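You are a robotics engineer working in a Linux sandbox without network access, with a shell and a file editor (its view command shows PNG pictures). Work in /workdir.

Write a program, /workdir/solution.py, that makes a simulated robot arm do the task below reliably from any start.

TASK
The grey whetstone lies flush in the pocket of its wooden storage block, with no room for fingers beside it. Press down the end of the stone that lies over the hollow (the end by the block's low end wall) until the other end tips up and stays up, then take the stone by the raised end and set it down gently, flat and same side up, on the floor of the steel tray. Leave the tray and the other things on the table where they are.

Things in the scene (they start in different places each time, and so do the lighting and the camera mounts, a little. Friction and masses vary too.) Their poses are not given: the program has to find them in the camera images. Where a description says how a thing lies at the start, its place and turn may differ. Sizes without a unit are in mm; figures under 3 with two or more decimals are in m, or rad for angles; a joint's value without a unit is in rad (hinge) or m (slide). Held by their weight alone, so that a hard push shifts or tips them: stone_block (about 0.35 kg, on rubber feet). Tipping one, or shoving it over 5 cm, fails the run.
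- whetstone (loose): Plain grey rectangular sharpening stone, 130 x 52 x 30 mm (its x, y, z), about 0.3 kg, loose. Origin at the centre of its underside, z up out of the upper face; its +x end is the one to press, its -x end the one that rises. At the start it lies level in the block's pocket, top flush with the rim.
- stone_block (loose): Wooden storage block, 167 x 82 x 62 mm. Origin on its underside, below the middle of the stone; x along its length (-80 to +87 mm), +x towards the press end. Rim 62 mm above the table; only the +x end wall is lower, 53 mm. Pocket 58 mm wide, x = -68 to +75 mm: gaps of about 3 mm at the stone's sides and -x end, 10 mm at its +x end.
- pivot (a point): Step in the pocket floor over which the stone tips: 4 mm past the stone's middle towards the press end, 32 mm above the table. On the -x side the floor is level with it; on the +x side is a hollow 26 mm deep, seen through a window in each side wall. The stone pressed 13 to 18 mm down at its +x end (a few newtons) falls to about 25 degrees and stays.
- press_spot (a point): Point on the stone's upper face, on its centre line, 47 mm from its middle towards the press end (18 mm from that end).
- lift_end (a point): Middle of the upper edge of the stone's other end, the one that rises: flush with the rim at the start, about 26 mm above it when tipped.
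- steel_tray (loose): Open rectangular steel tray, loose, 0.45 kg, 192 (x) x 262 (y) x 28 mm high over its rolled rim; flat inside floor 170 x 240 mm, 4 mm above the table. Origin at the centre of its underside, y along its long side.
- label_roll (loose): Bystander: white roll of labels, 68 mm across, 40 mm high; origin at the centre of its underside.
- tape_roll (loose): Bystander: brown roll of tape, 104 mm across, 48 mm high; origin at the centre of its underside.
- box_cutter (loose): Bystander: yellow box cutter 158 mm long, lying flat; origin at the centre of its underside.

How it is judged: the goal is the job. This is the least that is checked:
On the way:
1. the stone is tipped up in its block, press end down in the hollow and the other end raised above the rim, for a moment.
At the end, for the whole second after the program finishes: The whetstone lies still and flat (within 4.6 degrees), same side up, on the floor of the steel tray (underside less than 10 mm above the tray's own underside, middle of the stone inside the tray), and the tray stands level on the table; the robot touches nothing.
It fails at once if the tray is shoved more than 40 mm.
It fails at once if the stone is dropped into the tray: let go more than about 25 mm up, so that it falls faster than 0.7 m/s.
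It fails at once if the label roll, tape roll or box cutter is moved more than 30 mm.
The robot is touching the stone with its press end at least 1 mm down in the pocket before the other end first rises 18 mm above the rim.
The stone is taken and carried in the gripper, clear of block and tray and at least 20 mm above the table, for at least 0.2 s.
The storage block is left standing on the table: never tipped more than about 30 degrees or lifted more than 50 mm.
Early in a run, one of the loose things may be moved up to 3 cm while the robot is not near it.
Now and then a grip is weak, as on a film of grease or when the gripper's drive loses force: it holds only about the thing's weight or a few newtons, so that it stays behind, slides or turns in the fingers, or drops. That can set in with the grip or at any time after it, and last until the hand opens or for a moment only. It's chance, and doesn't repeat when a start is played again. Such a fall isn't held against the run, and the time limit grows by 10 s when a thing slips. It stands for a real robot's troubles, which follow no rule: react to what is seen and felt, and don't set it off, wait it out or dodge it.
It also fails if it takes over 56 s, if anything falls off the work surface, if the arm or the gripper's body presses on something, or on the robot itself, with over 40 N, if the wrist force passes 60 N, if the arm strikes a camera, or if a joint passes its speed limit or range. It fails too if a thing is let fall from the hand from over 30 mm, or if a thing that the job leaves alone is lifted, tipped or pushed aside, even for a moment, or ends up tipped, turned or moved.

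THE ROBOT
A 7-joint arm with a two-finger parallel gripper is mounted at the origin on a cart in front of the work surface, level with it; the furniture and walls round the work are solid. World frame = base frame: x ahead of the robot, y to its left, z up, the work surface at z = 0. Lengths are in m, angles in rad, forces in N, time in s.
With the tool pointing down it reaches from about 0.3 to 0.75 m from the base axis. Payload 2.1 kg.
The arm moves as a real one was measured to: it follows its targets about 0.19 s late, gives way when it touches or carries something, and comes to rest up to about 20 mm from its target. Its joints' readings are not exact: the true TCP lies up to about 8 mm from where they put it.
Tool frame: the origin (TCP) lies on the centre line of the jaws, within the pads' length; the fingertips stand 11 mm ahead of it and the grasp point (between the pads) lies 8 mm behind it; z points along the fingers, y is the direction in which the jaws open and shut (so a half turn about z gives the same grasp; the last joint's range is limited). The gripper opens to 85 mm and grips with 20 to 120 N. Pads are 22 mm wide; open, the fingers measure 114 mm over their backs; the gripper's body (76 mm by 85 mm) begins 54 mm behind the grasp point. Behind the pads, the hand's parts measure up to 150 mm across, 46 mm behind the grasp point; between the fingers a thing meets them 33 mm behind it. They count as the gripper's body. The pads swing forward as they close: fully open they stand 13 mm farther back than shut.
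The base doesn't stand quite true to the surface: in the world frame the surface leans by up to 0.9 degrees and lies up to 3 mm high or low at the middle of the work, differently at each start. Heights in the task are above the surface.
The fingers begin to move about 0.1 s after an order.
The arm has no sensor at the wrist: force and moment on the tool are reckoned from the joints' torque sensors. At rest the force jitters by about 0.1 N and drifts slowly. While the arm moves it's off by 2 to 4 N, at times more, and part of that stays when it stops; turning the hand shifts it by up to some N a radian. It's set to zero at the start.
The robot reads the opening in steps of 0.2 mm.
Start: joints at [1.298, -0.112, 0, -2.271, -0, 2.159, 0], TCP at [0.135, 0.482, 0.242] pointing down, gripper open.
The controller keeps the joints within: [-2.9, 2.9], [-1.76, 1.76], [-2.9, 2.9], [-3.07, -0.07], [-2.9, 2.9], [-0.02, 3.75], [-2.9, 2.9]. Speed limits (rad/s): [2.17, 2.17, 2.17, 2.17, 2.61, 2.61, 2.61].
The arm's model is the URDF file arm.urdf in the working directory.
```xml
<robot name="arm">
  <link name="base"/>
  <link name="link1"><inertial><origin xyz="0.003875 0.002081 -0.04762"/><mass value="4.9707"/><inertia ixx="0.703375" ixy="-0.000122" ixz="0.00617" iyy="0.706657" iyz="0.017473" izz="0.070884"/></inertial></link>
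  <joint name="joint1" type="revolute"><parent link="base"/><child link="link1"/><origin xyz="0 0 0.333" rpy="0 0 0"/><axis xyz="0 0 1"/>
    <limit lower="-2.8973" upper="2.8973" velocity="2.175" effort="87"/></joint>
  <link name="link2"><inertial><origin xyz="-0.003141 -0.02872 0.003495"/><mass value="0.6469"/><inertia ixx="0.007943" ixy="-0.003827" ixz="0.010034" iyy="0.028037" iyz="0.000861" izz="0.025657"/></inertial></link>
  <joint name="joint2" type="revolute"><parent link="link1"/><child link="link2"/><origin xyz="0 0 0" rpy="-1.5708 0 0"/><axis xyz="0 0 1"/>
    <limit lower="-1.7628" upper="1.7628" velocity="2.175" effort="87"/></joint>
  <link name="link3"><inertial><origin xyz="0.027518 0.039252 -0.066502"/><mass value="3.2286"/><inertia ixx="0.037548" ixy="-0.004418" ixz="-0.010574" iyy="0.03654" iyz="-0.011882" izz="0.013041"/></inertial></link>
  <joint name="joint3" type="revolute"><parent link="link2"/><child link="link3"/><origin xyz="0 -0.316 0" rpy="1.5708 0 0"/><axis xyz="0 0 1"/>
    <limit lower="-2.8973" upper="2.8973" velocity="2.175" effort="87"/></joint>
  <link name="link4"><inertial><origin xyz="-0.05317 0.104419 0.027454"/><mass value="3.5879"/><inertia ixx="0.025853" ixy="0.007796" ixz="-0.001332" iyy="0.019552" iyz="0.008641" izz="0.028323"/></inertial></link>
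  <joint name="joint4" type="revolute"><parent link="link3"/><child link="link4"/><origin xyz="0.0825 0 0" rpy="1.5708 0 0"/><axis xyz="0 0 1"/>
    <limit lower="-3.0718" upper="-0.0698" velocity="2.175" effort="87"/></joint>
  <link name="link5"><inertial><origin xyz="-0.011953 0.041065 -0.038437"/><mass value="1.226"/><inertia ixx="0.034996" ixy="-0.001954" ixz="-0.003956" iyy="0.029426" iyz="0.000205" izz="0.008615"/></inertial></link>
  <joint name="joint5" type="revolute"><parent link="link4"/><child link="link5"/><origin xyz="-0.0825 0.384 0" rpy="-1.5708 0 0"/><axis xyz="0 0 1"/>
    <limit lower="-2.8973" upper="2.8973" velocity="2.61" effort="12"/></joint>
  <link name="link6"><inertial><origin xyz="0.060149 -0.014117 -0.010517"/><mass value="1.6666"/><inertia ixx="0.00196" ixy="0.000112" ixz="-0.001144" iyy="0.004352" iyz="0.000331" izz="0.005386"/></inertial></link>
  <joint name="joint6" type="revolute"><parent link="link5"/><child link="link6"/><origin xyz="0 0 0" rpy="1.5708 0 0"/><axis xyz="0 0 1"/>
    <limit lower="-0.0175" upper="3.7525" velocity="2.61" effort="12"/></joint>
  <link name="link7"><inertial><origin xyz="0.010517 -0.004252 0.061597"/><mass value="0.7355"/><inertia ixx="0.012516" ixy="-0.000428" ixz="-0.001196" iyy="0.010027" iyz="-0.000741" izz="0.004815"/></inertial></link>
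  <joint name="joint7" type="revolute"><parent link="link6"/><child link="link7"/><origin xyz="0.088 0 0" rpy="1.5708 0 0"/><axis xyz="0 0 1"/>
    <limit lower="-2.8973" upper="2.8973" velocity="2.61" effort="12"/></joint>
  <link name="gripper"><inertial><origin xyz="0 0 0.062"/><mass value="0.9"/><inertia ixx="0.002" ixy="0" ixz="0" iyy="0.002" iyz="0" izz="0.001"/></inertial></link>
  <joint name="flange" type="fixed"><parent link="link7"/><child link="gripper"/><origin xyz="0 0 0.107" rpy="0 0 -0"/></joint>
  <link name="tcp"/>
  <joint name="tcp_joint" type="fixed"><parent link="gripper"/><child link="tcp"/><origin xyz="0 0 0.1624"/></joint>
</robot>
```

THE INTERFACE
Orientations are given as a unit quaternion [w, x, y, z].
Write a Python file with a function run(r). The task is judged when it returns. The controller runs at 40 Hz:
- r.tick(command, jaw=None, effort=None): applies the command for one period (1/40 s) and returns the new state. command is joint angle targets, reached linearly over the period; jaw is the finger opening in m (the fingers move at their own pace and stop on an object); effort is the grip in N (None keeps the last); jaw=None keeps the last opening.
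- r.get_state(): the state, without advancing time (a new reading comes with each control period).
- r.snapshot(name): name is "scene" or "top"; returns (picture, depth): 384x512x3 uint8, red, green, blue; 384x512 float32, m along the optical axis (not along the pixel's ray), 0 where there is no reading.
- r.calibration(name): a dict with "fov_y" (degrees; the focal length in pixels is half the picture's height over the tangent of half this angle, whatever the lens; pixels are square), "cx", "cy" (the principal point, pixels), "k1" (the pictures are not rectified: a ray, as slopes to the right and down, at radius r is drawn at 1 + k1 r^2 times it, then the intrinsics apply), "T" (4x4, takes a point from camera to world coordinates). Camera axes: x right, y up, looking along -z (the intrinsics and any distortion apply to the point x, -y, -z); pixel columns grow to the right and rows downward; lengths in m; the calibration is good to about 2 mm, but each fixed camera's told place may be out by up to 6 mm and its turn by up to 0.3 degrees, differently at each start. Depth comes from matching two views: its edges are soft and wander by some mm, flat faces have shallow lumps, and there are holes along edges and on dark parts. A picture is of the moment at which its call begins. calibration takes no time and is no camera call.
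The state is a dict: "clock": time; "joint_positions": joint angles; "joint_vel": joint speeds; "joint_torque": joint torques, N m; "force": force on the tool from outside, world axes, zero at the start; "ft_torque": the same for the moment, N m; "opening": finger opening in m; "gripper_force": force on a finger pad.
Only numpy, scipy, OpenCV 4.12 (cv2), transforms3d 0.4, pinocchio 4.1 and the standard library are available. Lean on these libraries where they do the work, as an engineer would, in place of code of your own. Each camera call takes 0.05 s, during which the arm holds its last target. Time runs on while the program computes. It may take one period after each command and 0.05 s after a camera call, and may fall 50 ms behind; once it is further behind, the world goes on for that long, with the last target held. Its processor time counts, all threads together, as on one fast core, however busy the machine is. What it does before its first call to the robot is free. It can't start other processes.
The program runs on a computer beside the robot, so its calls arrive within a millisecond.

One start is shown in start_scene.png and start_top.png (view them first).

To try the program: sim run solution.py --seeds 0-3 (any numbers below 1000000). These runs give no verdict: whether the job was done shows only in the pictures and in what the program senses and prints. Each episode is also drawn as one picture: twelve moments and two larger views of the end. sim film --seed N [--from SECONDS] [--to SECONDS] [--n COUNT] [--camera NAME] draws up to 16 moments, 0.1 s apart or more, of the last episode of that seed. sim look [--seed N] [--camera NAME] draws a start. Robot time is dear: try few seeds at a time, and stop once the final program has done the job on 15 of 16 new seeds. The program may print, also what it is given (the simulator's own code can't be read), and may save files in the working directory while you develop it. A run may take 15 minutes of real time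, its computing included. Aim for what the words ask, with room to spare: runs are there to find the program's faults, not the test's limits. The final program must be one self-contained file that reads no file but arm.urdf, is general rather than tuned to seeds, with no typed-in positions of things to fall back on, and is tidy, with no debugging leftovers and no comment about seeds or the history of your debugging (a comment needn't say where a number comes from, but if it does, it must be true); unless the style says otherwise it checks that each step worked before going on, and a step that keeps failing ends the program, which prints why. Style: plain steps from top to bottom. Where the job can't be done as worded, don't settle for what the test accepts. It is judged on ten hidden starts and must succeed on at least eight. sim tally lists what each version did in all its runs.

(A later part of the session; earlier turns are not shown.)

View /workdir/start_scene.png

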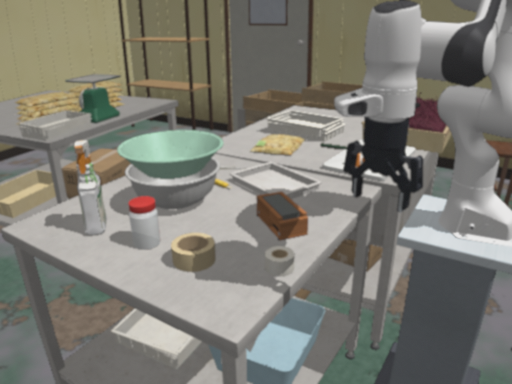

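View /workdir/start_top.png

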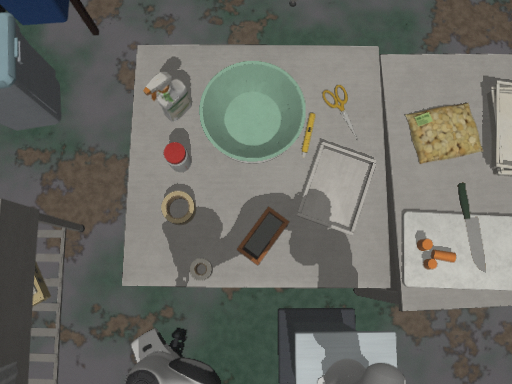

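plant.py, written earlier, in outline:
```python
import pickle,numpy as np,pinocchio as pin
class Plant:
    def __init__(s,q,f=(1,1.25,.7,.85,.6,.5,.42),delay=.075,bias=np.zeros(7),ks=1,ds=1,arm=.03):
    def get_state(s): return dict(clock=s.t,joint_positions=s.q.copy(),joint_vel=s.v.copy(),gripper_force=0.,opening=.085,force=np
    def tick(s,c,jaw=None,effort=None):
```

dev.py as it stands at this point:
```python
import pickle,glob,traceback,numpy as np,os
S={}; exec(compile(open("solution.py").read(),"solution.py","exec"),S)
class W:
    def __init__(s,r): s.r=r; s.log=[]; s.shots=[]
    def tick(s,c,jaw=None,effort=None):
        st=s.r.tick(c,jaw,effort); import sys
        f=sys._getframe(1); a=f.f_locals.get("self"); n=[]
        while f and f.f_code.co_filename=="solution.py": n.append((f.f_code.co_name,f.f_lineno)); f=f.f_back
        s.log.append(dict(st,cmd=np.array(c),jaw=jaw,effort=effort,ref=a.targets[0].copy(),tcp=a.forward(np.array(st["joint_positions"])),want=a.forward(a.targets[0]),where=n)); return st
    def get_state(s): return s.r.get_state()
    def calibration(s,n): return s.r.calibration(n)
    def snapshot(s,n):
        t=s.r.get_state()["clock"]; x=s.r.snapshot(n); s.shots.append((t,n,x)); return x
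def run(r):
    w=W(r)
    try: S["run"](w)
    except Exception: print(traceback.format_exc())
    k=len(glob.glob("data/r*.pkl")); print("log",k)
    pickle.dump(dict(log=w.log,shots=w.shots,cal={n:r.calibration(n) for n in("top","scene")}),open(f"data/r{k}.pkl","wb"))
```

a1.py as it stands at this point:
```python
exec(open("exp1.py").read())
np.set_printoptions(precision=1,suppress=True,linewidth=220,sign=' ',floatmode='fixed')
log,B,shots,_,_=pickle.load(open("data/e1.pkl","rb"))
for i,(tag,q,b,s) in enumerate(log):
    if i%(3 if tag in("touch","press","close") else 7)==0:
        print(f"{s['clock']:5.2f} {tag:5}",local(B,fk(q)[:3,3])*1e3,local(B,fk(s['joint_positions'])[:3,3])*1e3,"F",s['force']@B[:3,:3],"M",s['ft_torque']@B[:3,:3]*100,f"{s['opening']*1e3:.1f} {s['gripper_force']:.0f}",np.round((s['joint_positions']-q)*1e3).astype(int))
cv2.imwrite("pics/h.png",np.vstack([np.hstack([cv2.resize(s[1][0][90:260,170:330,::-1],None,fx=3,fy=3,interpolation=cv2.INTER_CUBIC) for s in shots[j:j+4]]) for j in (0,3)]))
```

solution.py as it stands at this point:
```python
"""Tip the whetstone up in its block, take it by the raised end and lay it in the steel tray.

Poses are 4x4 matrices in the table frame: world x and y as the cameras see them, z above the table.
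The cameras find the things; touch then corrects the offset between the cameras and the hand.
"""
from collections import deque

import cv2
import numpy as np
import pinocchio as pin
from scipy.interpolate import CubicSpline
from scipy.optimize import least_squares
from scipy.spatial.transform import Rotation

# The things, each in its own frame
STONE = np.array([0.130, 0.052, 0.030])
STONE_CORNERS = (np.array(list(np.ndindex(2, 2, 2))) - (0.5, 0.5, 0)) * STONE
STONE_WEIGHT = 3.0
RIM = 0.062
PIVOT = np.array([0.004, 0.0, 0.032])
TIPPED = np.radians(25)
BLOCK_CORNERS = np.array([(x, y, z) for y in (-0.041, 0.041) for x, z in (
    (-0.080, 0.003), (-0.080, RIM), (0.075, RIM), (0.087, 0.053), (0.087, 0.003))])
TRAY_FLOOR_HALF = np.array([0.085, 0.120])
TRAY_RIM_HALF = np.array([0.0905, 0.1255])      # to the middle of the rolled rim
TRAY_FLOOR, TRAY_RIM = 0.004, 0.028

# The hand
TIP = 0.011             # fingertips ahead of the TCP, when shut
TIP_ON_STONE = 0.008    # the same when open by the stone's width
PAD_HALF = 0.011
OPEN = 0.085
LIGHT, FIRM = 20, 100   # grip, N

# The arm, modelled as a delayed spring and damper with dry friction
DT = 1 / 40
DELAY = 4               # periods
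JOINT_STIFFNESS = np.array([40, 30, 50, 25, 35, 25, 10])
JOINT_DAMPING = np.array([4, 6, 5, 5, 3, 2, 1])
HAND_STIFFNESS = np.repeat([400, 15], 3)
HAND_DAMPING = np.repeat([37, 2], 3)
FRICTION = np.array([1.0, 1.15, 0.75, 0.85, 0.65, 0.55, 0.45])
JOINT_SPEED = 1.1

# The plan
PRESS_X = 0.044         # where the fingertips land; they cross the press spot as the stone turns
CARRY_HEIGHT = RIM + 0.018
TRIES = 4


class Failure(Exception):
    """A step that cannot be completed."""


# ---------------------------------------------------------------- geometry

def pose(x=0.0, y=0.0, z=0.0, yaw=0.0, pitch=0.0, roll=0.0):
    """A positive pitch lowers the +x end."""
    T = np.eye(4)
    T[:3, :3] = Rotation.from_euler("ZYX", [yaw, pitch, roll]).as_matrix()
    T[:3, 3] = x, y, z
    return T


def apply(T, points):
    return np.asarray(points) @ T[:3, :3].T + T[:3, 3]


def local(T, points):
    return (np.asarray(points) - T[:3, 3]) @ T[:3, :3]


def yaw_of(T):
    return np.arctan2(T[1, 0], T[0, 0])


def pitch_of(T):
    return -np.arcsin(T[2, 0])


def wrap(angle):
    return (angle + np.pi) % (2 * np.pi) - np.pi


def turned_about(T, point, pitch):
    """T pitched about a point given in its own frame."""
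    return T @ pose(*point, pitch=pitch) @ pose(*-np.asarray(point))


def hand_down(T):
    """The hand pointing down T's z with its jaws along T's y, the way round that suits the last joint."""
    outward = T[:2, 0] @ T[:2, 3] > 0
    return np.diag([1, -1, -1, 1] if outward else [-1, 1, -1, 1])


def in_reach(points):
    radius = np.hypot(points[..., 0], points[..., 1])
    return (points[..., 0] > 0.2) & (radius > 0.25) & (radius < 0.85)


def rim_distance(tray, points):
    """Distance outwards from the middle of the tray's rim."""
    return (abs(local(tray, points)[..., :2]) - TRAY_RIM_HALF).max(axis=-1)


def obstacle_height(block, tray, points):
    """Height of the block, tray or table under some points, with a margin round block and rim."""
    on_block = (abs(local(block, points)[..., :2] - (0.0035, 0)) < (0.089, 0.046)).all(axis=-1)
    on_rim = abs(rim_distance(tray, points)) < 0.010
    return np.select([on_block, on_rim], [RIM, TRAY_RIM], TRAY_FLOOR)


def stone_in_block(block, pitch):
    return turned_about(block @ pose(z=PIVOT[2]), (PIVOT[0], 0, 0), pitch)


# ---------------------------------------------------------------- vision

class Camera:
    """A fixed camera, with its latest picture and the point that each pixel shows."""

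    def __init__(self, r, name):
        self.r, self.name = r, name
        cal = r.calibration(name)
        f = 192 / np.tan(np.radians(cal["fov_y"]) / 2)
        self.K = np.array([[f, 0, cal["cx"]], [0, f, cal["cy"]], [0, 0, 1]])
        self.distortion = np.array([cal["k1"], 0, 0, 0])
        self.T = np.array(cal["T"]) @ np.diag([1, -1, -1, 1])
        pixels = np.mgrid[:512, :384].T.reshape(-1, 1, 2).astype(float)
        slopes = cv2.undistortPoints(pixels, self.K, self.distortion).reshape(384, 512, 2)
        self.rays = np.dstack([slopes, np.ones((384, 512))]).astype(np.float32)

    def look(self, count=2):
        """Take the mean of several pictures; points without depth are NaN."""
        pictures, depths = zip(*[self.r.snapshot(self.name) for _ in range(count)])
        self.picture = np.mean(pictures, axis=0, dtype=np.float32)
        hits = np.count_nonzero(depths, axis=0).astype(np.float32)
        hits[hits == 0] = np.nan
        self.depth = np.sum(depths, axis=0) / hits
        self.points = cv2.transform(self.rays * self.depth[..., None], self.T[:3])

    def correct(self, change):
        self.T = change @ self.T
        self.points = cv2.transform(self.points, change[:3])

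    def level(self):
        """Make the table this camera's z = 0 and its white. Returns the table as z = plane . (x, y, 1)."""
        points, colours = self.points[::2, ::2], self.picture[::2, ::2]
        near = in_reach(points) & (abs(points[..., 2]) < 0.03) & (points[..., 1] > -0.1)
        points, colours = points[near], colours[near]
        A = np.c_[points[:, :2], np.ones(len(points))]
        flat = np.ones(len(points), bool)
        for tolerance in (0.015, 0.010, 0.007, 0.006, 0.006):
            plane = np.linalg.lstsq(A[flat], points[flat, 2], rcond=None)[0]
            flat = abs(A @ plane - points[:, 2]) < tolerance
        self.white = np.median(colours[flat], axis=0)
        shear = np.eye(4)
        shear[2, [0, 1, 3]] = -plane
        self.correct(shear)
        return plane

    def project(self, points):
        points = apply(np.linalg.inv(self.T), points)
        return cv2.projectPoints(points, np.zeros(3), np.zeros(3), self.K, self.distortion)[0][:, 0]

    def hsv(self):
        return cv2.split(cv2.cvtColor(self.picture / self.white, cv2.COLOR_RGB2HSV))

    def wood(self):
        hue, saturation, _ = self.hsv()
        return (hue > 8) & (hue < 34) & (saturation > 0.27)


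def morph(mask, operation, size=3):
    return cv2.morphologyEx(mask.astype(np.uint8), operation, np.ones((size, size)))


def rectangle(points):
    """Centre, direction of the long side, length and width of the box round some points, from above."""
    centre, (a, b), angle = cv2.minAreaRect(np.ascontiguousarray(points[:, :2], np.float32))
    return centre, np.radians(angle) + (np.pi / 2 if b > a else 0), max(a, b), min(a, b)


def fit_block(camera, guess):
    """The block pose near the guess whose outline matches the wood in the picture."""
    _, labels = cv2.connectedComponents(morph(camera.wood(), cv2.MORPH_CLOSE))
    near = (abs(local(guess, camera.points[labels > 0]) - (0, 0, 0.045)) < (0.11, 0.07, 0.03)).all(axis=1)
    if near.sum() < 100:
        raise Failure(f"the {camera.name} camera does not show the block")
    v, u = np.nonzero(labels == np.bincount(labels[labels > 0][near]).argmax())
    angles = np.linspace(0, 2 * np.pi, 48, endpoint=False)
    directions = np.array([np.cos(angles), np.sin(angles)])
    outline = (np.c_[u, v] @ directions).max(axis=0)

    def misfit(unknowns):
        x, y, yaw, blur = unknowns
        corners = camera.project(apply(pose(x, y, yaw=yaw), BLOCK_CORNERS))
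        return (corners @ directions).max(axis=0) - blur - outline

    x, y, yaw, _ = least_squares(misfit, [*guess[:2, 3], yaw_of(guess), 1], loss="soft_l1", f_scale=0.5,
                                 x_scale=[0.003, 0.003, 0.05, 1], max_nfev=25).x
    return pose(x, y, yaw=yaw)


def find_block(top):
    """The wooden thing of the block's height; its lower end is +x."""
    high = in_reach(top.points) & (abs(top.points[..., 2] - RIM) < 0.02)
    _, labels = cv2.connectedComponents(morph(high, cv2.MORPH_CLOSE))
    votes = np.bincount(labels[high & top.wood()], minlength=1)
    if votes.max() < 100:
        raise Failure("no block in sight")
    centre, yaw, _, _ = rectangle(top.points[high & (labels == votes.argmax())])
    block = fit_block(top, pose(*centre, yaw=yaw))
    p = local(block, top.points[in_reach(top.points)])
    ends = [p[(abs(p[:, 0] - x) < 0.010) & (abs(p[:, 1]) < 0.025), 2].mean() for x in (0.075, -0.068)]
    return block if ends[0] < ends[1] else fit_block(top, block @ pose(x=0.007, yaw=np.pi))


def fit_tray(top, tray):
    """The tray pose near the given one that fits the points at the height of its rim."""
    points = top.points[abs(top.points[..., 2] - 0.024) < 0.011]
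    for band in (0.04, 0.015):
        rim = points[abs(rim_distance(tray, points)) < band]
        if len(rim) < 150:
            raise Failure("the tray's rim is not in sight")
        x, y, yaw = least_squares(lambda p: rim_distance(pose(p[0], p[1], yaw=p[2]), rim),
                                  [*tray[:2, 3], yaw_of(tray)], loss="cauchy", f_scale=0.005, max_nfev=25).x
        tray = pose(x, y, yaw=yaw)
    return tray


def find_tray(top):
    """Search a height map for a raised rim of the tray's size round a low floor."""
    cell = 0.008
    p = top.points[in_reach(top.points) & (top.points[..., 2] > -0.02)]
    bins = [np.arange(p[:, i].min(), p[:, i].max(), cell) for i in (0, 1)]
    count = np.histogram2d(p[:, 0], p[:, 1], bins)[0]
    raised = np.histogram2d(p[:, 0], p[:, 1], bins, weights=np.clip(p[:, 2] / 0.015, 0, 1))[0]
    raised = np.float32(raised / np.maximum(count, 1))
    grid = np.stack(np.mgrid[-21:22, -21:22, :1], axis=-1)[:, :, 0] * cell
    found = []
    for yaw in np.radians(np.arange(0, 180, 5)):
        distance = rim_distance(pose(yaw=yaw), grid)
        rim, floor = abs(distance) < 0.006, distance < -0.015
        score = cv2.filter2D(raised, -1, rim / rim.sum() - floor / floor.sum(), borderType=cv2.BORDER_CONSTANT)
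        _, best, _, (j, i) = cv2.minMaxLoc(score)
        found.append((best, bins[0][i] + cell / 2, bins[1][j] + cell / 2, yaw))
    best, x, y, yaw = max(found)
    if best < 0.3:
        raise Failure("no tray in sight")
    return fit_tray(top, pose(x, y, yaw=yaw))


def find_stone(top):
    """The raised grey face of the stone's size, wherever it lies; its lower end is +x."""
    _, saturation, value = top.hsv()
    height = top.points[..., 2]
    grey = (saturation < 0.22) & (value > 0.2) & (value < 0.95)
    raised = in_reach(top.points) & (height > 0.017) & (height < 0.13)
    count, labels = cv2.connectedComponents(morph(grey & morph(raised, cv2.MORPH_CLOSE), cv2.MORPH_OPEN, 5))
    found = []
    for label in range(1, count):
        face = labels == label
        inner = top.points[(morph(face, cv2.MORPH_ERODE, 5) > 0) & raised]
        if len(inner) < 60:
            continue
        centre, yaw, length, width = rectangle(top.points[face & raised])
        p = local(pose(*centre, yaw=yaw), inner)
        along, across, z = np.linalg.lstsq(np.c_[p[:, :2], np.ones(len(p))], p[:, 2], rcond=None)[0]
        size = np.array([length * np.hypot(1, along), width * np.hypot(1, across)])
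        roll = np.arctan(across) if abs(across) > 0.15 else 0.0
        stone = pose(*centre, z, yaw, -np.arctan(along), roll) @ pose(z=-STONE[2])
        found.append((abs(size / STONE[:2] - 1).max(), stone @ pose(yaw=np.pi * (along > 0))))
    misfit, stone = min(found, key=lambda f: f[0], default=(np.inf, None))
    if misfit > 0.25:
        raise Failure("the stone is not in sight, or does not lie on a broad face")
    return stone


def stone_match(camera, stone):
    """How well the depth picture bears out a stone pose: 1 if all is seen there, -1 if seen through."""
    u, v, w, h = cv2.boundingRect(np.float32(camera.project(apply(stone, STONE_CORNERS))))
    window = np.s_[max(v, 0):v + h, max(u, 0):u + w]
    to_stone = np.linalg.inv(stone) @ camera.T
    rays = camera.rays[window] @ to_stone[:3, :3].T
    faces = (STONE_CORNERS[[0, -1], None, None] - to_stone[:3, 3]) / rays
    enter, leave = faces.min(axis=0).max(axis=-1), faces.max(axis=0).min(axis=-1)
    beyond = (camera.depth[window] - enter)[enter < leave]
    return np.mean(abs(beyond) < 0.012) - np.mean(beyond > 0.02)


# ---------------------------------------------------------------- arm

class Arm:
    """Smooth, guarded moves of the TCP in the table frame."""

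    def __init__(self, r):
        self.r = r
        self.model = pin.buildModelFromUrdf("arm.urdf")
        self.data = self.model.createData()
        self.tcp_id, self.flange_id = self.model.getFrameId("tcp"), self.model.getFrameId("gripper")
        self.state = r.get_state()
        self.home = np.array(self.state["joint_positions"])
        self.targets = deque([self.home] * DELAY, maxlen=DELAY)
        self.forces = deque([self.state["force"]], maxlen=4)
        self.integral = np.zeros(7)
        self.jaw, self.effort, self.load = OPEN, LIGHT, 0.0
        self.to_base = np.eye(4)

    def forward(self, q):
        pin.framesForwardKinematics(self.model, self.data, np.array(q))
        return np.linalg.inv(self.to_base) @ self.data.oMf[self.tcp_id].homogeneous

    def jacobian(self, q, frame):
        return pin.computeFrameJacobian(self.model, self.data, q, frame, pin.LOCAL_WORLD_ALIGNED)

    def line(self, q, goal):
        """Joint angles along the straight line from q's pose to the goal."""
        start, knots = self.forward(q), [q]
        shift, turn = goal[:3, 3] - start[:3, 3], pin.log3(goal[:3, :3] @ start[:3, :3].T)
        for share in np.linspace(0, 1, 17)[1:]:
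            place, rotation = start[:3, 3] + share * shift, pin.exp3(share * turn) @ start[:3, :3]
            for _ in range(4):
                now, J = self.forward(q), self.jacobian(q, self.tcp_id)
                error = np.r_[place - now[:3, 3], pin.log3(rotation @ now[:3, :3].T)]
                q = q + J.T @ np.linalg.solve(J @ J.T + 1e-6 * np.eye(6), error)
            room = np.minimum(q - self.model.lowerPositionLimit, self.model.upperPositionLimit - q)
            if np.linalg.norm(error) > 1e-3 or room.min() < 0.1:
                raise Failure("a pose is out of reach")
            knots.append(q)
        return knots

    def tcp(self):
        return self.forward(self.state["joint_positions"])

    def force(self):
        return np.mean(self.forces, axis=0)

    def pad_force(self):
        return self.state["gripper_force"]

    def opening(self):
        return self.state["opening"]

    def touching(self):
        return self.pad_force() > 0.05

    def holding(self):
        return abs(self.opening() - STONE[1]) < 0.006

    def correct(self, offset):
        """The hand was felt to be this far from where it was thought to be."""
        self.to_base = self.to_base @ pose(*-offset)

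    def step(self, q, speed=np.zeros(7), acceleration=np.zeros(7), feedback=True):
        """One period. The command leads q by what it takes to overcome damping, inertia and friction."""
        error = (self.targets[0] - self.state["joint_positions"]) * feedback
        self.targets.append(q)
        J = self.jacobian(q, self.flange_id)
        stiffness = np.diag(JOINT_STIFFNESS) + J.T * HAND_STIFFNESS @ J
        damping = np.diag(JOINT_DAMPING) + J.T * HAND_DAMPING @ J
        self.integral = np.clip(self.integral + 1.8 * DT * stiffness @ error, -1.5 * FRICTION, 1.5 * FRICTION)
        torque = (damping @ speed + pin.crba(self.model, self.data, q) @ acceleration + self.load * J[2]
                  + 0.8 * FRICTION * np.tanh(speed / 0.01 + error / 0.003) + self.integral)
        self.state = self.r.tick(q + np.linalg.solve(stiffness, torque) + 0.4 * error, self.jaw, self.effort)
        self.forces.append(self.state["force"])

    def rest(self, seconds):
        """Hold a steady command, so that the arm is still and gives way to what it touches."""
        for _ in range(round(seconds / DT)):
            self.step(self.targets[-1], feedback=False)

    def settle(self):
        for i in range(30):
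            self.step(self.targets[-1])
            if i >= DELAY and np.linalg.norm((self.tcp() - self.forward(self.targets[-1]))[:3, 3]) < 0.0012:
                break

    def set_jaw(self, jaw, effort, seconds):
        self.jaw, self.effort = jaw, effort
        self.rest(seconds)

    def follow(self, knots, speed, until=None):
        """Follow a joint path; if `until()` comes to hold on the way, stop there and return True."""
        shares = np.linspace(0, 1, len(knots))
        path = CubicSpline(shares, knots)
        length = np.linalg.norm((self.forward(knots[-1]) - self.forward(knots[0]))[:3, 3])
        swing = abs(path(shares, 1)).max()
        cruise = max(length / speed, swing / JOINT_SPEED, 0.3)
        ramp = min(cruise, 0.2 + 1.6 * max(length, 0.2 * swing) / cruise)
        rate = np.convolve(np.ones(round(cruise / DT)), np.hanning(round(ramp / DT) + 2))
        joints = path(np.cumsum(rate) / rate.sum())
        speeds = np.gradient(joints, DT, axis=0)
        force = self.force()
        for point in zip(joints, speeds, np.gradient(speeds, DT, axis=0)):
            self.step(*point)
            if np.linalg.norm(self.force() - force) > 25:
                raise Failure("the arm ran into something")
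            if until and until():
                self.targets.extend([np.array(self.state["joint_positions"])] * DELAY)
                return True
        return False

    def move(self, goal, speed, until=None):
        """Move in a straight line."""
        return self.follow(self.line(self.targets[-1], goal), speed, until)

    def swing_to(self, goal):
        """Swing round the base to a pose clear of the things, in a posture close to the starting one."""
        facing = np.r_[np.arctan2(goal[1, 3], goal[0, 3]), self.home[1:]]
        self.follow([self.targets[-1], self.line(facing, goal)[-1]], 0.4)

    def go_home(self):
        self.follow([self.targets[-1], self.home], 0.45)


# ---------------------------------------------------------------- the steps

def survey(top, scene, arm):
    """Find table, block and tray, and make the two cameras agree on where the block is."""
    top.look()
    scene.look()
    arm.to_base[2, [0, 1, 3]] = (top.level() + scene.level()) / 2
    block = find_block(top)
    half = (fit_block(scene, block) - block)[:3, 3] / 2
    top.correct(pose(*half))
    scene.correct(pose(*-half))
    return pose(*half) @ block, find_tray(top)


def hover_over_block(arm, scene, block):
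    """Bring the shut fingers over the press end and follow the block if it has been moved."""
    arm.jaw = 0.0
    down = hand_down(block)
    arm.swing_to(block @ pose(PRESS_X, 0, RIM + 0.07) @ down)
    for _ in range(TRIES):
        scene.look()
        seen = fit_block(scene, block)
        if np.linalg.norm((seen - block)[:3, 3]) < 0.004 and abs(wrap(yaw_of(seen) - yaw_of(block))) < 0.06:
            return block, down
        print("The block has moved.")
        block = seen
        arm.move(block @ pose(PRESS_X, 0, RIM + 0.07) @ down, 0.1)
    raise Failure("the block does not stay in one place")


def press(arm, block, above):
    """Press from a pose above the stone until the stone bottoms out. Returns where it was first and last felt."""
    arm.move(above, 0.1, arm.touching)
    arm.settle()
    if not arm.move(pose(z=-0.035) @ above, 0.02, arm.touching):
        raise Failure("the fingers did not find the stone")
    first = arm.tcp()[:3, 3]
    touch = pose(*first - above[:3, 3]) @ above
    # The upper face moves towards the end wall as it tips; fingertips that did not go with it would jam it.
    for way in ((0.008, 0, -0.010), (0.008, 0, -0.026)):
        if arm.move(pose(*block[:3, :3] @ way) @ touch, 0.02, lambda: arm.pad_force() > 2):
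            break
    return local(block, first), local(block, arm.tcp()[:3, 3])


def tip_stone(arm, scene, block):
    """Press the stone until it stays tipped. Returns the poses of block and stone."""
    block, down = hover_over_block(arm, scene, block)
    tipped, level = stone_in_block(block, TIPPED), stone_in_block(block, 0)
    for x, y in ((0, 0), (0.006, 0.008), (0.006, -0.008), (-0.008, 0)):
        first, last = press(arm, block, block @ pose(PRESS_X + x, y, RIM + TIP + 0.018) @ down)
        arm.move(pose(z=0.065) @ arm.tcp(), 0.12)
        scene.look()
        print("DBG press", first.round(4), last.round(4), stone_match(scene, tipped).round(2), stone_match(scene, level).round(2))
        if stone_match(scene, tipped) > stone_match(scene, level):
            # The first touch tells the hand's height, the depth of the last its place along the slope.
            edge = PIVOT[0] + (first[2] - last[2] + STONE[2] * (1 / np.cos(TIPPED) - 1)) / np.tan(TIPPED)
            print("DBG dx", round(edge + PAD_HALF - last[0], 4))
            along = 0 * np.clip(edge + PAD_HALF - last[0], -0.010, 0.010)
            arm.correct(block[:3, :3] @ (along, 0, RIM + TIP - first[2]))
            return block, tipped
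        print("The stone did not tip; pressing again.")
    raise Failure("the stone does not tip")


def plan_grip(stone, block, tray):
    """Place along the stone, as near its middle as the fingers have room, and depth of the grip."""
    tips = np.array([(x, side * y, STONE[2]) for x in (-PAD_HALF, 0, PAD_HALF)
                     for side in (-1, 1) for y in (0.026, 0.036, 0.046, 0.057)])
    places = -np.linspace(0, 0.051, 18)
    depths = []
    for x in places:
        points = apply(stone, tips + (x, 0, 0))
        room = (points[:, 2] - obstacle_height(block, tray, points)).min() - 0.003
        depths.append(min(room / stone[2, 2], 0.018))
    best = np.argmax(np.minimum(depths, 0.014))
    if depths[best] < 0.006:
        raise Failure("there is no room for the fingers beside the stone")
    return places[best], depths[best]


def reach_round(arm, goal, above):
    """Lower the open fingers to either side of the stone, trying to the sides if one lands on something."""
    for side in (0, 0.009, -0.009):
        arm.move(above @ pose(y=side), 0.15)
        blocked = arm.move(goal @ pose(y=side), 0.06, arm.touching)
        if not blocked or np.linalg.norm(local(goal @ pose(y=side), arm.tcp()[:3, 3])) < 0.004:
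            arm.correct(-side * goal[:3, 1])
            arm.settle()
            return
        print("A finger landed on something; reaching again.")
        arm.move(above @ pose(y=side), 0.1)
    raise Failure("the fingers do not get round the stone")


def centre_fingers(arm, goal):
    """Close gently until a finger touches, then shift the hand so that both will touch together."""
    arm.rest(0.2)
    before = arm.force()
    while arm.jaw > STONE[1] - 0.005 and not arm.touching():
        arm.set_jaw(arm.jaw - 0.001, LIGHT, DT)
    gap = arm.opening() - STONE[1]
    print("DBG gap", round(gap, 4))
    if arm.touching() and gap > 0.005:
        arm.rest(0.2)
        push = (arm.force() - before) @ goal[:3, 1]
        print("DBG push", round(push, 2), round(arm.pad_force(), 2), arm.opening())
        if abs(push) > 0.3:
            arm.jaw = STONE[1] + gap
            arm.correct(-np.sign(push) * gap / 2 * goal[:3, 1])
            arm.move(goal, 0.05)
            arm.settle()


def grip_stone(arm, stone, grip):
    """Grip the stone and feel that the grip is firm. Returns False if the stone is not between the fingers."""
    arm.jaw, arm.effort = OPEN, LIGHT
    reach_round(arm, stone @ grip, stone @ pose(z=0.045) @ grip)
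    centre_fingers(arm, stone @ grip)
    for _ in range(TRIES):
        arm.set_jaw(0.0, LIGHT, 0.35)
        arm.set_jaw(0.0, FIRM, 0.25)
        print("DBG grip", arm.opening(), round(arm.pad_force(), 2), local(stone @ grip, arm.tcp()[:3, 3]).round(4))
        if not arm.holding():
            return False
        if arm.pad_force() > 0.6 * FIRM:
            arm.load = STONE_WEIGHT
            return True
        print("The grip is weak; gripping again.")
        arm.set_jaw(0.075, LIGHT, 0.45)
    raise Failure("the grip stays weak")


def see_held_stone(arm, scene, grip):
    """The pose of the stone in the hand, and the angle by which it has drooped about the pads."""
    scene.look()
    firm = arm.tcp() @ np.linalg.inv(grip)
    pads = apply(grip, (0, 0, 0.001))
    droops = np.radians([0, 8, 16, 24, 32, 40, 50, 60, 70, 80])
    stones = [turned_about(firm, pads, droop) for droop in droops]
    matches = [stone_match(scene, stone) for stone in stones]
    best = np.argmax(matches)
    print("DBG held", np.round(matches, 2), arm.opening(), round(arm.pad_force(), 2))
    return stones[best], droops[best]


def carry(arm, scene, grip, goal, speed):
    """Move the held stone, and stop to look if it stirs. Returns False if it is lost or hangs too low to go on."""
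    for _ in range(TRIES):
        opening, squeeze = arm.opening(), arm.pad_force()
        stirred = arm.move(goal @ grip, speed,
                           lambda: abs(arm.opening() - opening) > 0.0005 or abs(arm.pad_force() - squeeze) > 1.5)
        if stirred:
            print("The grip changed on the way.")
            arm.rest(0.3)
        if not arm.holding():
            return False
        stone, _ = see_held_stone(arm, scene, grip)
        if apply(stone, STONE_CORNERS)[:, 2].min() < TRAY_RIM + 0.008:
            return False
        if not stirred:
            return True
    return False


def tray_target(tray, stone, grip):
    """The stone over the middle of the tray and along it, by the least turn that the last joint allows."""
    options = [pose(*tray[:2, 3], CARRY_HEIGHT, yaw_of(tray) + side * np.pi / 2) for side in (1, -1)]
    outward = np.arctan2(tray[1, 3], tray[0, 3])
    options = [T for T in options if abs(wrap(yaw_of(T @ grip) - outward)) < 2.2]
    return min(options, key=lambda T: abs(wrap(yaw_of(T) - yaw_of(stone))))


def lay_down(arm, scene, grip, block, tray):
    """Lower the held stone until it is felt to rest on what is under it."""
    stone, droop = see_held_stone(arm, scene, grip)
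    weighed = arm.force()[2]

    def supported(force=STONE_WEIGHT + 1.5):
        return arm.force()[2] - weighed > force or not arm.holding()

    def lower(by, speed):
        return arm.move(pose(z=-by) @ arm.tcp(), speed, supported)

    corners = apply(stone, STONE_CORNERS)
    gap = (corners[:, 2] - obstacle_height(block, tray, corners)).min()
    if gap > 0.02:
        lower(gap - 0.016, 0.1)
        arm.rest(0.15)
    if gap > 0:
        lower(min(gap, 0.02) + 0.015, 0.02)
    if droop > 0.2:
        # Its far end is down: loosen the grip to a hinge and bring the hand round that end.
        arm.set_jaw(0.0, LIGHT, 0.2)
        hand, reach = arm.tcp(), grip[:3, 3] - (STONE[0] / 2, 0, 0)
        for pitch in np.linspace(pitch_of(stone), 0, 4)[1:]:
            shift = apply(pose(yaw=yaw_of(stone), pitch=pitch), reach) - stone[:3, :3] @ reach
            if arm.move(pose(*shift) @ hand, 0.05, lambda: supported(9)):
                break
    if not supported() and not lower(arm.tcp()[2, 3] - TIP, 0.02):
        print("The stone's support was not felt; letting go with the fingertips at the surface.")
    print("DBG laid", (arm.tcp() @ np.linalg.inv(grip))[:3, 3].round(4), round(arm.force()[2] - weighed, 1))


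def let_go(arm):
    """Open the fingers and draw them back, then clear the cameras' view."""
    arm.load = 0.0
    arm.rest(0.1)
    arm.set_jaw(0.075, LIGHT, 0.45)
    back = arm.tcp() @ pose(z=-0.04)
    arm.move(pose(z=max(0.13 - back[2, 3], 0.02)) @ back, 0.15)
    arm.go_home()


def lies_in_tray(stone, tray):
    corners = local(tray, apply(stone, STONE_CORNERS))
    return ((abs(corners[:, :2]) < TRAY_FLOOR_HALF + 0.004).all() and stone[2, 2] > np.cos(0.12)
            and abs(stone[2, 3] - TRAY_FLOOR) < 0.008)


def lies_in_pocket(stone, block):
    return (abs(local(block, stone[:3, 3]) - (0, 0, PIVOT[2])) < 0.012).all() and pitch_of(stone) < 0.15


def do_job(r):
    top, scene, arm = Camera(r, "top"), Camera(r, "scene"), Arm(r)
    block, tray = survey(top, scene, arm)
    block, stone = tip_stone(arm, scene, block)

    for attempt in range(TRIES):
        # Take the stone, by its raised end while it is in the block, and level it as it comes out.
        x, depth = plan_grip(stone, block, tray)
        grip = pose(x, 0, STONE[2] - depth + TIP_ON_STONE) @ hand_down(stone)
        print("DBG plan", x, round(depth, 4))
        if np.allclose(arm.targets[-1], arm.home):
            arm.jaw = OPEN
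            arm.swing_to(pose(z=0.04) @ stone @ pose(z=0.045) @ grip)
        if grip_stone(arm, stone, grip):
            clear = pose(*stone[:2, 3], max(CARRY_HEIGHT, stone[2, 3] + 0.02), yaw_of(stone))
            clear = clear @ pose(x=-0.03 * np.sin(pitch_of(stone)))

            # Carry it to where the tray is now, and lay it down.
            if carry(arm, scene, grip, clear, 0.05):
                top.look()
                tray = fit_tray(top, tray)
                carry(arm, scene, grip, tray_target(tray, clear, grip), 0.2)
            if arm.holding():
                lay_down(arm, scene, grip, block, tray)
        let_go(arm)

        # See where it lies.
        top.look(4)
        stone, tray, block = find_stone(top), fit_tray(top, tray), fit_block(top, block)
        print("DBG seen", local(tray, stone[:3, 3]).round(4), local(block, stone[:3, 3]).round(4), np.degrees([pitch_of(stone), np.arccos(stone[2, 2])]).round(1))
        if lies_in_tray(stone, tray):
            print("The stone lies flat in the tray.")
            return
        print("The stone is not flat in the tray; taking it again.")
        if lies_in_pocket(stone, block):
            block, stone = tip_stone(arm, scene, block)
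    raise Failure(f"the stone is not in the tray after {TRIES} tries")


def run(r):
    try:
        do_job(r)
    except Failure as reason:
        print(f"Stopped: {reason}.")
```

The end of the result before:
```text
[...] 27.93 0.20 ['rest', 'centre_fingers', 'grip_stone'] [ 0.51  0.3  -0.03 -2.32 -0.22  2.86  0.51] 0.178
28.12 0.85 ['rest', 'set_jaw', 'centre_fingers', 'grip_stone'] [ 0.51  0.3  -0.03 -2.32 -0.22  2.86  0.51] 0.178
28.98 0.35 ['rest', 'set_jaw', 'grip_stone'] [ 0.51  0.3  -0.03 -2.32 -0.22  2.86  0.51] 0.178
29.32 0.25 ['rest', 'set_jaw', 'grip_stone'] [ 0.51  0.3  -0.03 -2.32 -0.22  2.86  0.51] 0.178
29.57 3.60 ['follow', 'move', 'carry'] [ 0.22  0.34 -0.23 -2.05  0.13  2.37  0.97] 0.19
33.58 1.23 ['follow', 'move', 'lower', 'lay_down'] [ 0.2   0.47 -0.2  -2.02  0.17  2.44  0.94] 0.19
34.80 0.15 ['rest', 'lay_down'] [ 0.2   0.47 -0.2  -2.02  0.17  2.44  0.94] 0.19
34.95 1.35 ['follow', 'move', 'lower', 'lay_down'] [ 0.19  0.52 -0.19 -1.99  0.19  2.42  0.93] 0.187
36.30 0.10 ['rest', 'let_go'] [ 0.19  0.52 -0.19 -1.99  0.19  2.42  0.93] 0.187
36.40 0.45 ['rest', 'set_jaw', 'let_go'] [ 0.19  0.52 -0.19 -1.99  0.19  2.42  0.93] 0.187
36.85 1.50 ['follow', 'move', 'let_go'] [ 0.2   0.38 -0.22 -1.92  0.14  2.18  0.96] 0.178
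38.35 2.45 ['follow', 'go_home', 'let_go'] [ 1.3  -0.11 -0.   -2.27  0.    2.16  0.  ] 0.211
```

```bash
cd /workdir; cat > ed1.py <<'E'
s=open("solution.py").read()
def rep(a,b):
    global s
    assert s.count(a)==1,a
    s=s.replace(a,b)
def between(a,b,new):
    global s
    i=s.index(a); j=s.index(b,i); s=s[:i]+new+s[j:]
rep('''        shear = np.eye(4)
        shear[2, [0, 1, 3]] = -plane
        self.correct(shear)
''','''        self.correct(np.linalg.inv(table_frame(plane)))
''')
rep('''def hand_down(T):''','''def table_frame(plane):
    """The table frame in the world, for a table at z = plane . (x, y, 1)."""
    return pose(z=plane[2], pitch=-np.arctan(plane[0]), roll=np.arctan(plane[1]))


def hand_down(T):''')
rep("Make the table this camera's z = 0 and its white. Returns the table as z = plane . (x, y, 1).","Make the table this camera's z = 0 and its white. Returns the table's plane in the world.")
rep("arm.to_base[2, [0, 1, 3]] = (top.level() + scene.level()) / 2","arm.to_base = table_frame((top.level() + scene.level()) / 2)")
rep("pose(z=-0.035) @ above","pose(z=-0.042) @ above")
rep("0.6 * FIRM","0.9 * FIRM")
between("def tip_stone","def plan_grip",'''def tip_stone(arm, scene, block):
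    """Press the stone until it stays tipped. Returns the block's pose and the first and last touch."""
    block, down = hover_over_block(arm, scene, block)
    for x, y in ((0, 0), (0.006, 0.008), (0.006, -0.008), (-0.008, 0)):
        first, last = press(arm, block, block @ pose(PRESS_X + x, y, RIM + TIP + 0.018) @ down)
        arm.move(pose(z=0.065) @ arm.tcp(), 0.12)
        scene.look()
        tipped, level = (stone_match(scene, stone_in_block(block, pitch)) for pitch in (TIPPED, 0))
        print("DBG press", first.round(4), last.round(4), tipped.round(2), level.round(2))
        if tipped > level:
            return block, first, last
        print("The stone did not tip; pressing again.")
    raise Failure("the stone does not tip")


def hand_offset(block, first, last):
    """The first touch on the level stone tells the hand's height; the depth of the last, its place on the slope."""
    depth = first[2] - last[2]
    edge = PIVOT[0] + (depth + STONE[2] * (1 / np.cos(TIPPED) - 1)) / np.tan(TIPPED)
    print("DBG dx", round(edge + PAD_HALF - last[0], 4))
    along = np.clip(edge + PAD_HALF - last[0], -0.010, 0.010)
    return block[:3, :3] @ (along, 0, RIM + TIP - first[2])


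''')
between("def carry(","def tray_target",'''def move_held(arm, goal, speed):
    """Move with the stone in the hand. Stops and returns False if the grip is felt to change."""
    opening, squeeze = arm.opening(), arm.pad_force()
    if arm.move(goal, speed, lambda: abs(arm.opening() - opening) > 0.0005 or abs(arm.pad_force() - squeeze) > 3):
        print("The grip is slipping.")
        arm.rest(0.3)
        return False
    return True


def hangs_clear(stone):
    return apply(stone, STONE_CORNERS)[:, 2].min() > TRAY_RIM + 0.008


def lift_stone(arm, scene, stone, grip):
    """Lift the stone above the block's rim and level it on the way. If it slips, put it back and return False."""
    height = max(CARRY_HEIGHT, stone[2, 3] + 0.02)
    clear = pose(*stone[:2, 3], height, yaw_of(stone)) @ pose(x=-0.03 * np.sin(pitch_of(stone)))
    if move_held(arm, clear @ grip, 0.05) and see_held_stone(arm, scene, grip)[1] < MAX_DROOP:
        return True
    if arm.holding():
        arm.set_jaw(0.0, LIGHT, 0.2)
        weighed = arm.force()[2]
        arm.move(stone @ grip, 0.04, lambda: arm.force()[2] - weighed > 8)
    return False


def carry_stone(arm, scene, grip, goal):
    """Carry the stone to the goal. After a slip, go on only if it is still held and hangs clear of the tray."""
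    for _ in range(TRIES):
        if move_held(arm, goal @ grip, 0.2):
            return
        if not arm.holding() or not hangs_clear(see_held_stone(arm, scene, grip)[0]):
            return


''')
rep("TRIES = 4","MAX_DROOP = 0.2         # of the stone in the hand\nTRIES = 4")
between("def lay_down","def let_go",'''def lay_down(arm, scene, grip, block, tray):
    """Lower the held stone until it is felt to rest on what is under it."""
    stone, droop = see_held_stone(arm, scene, grip)
    weighed = arm.force()[2]

    def supported(force=STONE_WEIGHT + 1.5):
        return arm.force()[2] - weighed > force or not arm.holding()

    def lower(height, speed):
        return arm.move(pose(z=height - arm.tcp()[2, 3]) @ arm.tcp(), speed, supported)

    corners = apply(stone, STONE_CORNERS)
    gap = (corners[:, 2] - obstacle_height(block, tray, corners)).min()
    if gap > 0.02:
        lower(arm.tcp()[2, 3] - gap + 0.016, 0.1)
        arm.rest(0.15)
    if gap > 0:
        lower(TIP, 0.02)

    # A light grip acts as a hinge, which lets the stone settle flat if only one end is down.
    arm.set_jaw(0.0, LIGHT, 0.25)
    if droop > MAX_DROOP:
        hand, arm_from_end = arm.tcp(), grip[:3, 3] - (STONE[0] / 2, 0, 0)
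        for pitch in np.linspace(pitch_of(stone), 0, 4)[1:]:
            shift = (pose(yaw=yaw_of(stone), pitch=pitch) - stone)[:3, :3] @ arm_from_end
            if arm.move(pose(*shift) @ hand, 0.05, lambda: supported(9)):
                break
    if not lower(TIP, 0.02):
        print("The stone's support was not felt; letting go with the fingertips at the surface.")
    print("DBG laid", (arm.tcp() @ np.linalg.inv(grip))[:3, 3].round(4), round(arm.force()[2] - weighed, 1), arm.pad_force())


''')
between("def lies_in_pocket","def run(r)",'''def needs_pressing(stone, block):
    in_pocket = (abs(local(block, stone[:3, 3]) - (0, 0, PIVOT[2])) < 0.012).all()
    return in_pocket and pitch_of(stone) < TIPPED - 0.09


def do_job(r):
    top, scene, arm = Camera(r, "top"), Camera(r, "scene"), Arm(r)

    # Find the things, tip the stone up, and learn from the touch where the hand really is.
    block, tray = survey(top, scene, arm)
    block, first, last = tip_stone(arm, scene, block)
    arm.correct(hand_offset(block, first, last))
    stone = stone_in_block(block, TIPPED)

    for _ in range(TRIES):
        # Take the stone, by its raised end while it is in the block, and lay it where the tray is now.
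        x, depth = plan_grip(stone, block, tray)
        grip = pose(x, 0, STONE[2] - depth + TIP_ON_STONE) @ hand_down(stone)
        print("DBG plan", x, round(depth, 4))
        if grip_stone(arm, stone, grip) and lift_stone(arm, scene, stone, grip):
            top.look()
            tray = fit_tray(top, tray)
            carry_stone(arm, scene, grip, tray_target(tray, stone, grip))
            if arm.holding():
                lay_down(arm, scene, grip, block, tray)
        let_go(arm)

        # See where it lies, and go back for it unless that is flat in the tray.
        top.look(4)
        stone, tray, block = find_stone(top), fit_tray(top, tray), fit_block(top, block)
        print("DBG seen", local(tray, stone[:3, 3]).round(4), local(block, stone[:3, 3]).round(4), np.degrees([pitch_of(stone), np.arccos(stone[2, 2])]).round(1))
        if lies_in_tray(stone, tray):
            print("The stone lies flat in the tray.")
            return
        print("The stone is not flat in the tray; taking it again.")
        if needs_pressing(stone, block):
            block, _, _ = tip_stone(arm, scene, block)
            stone = stone_in_block(block, TIPPED)
        else:
            arm.swing_to(pose(z=0.04) @ stone @ pose(z=0.07) @ hand_down(stone))
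    raise Failure(f"the stone is not in the tray after {TRIES} tries")


''')
open("solution.py","w").write(s)
E
python3 ed1.py; cat > reach.py <<'E'
from plant import *
import solution as s
np.set_printoptions(precision=2,suppress=True,linewidth=200)
rng=np.random.default_rng(1); pose=s.pose; out=[]
for k in range(60):
    P=Plant([1.298,-.107,0,-2.27,0,2.159,0]); A=s.Arm(P); A.to_base=s.table_frame([.01,-.01,0])
    B=pose(rng.uniform(.40,.56),rng.uniform(.18,.37),0,rng.uniform(1.7,4.6) if k<45 else rng.uniform(-1.7,1.7)); T=pose(rng.uniform(.42,.6),rng.uniform(-.08,.1),0,rng.uniform(0,6.3))
    Q=[];V=[];Z=[];t0=P.tick
    def tick(*a): st=t0(*a); Q.append(P.q.copy()); V.append(abs(P.v).max()); Z.append(A.forward(P.q)[2,3]); return st
    P.tick=tick; dn=s.hand_down(B); st=s.stone_in_block(B,s.TIPPED); g=pose(-.051,0,.024)@s.hand_down(st)
    try:
        A.swing_to(B@pose(.044,0,.132)@dn); z1=min(Z); A.move(st@pose(z=.045)@g,.15); A.move(st@g,.06); A.move(B@pose(-.012,0,.08)@g,.05)
        G=s.tray_target(T,st,g); A.move(G@g,.2); A.move(pose(z=-.076)@G@g,.1); A.move(pose(z=.03)@G@g,.15); Z.clear(); A.go_home()
        out.append([P.t,max(V),z1,min(Z),*abs(np.array(Q)).max(0)])
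    except s.Failure as e: print(k,e,B[:2,3],s.yaw_of(B),P.q)
print(np.min(out,0),np.max(out,0),sep="\n")
E
python3 reach.py; cat > a5.py <<'E'
import pickle,numpy as np,cv2,sys
import solution as s
class R:
    def __init__(s,d): s.d=d; s.i=0
    def calibration(s,n): return s.d["cal"][n]
    def snapshot(s,n): s.i+=1; assert s.d["shots"][s.i-1][1]==n; return s.d["shots"][s.i-1][2]
    def get_state(s): return s.d["log"][0]
ims=[]
for k,dx,dy in((4,.0061,0),(5,.0086,0),(6,.0026,0),(7,.0039,0),(8,.0009,0)):
    d=pickle.load(open(f"data/r{k}.pkl","rb")); r=R(d); top,sc,arm=s.Camera(r,"top"),s.Camera(r,"scene"),s.Arm(r); b,t=s.survey(top,sc,arm)
    tt,_,(im,_)=d["shots"][6]; l=[l for l in d["log"] if l["clock"]<=tt][-1]; T=arm.forward(l["joint_positions"])
    lg=[l for l in d["log"] if any(w[0]=="grip_stone" for w in l["where"])]
    l2=[l for l in lg if l["opening"]<.052 and l["gripper_force"]>10][0]
    off=(l2["tcp"]-arm.forward(l2["joint_positions"]))[:3,3]
    row=[]
    for along in(0,dx):
        pts=sc.project(s.apply(T,[[x,y,z] for x in(-.011,.011) for y in(-.01,.01) for z in(.011,)]+[[0,0,-.02],[0,0,-.09]])+off+b[:3,0]*along)
        c=pts[:4].mean(0).astype(int); o=cv2.resize(im[c[1]-50:c[1]+15,c[0]-25:c[0]+25,::-1],None,fx=8,fy=8,interpolation=cv2.INTER_CUBIC)
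        for p in pts: cv2.circle(o,tuple(((p-c+[25,50]+.5)*8).astype(int)),3,(0,0,255),-1)
        row.append(o)
    print(k,np.degrees(s.yaw_of(b)),off@b[:3,:3]); ims.append(np.vstack(row))
cv2.imwrite("pics/h.png",np.hstack(ims))
E
python3 a5.py
```

View /workdir/pics/h.png

```text
36 a pose is out of reach [0.41 0.22] -2.626586060418732 [ 0.45 -0.06  0.03 -2.83 -0.06  3.21  0.02]
42 a pose is out of reach [0.47 0.31] 2.1534052847204004 [ 0.45  0.27  0.02 -2.17 -0.03  2.45 -1.65]
[11.35  0.82  0.13  0.13  1.3   0.23  0.13  2.27  0.06  2.47  0.31]
[16.95  1.13  0.13  0.13  1.3   0.66  0.57  2.76  1.41  3.3   2.16]
4 152.63518866751406 [-0.00032484  0.00063436 -0.00417448]
5 126.88031504761241 [-1.71927508e-05  6.28949908e-03 -2.59371980e-03]
6 164.35594137541432 [-0.00056211 -0.00042579 -0.00160748]
7 -169.3945180159846 [ 0.00129289  0.00667718 -0.00179716]
8 -123.42338967162132 [-0.00034362 -0.00650137 -0.00390924]
```

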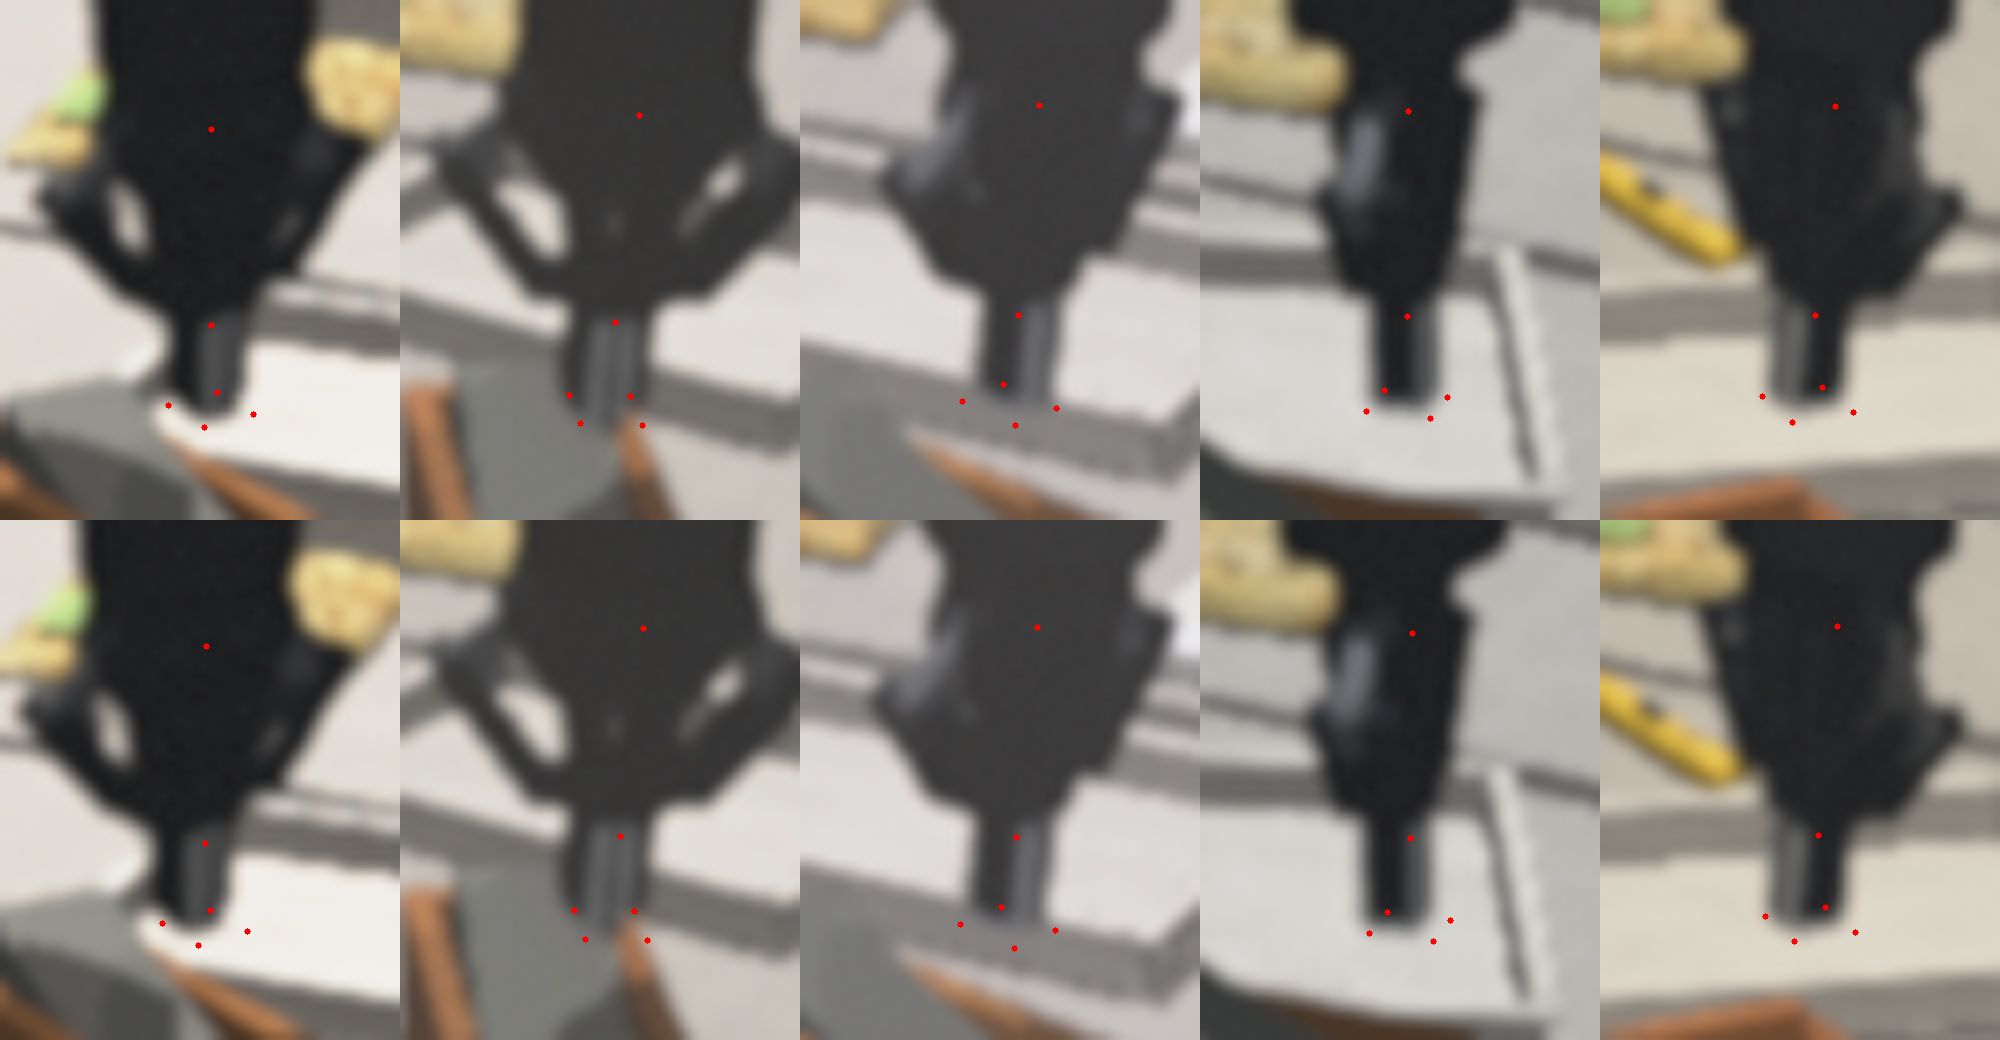

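```bash
cd /workdir; cat > ed2.py <<'E'
exec(open("ed1.py").read().split("rep('''")[0])
between("def hand_down","def in_reach",'''def hand_down(T, facing=(1, 0, 0)):
    """The hand pointing down T's z with its jaws along T's y, the way round whose x is nearer `facing`."""
    return np.diag([1, -1, -1, 1] if T[:3, 0] @ facing > 0 else [-1, 1, -1, 1])


''')
rep("TIP_ON_STONE) @ hand_down(stone)","TIP_ON_STONE) @ hand_down(stone, arm.tcp()[:3, 0])")
rep("OPEN = 0.085","TIP_EDGE = 0.008        # from a fingertip's middle to where it bears on the tipped stone\nOPEN = 0.085")
s=s.replace("edge + PAD_HALF","edge + TIP_EDGE")
rep('raise Failure("a pose is out of reach")','raise Failure(f"a pose is out of reach {share} {q.round(2)} {np.linalg.norm(error)}")')
open("solution.py","w").write(s)
E
python3 ed2.py; sed -i 's/s.hand_down(st)/s.hand_down(st,(B@dn)[:3,0])/; s/range(60)/range(150)/; s/k<45/k<135/; s/rng.uniform(.40,.56),rng.uniform(.18,.37)/rng.uniform(.39,.52),rng.uniform(.17,.37)/' reach.py; python3 reach.py
```

```text
10 a pose is out of reach 0.3125 [ 1.72 -0.01 -1.33 -2.81 -0.01  3.25 -0.04] 0.002013420116981182 [0.43 0.17] -2.7105947100122383 [ 0.48 -0.06 -0.08 -2.83  0.1   3.21 -0.13]
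[11.25  0.79  0.13  0.13  1.3   0.19  0.06  2.27  0.08  2.51  0.4 ]
[18.1   1.15  0.13  0.13  1.32  0.72  0.87  2.87  1.57  3.34  2.39]
```

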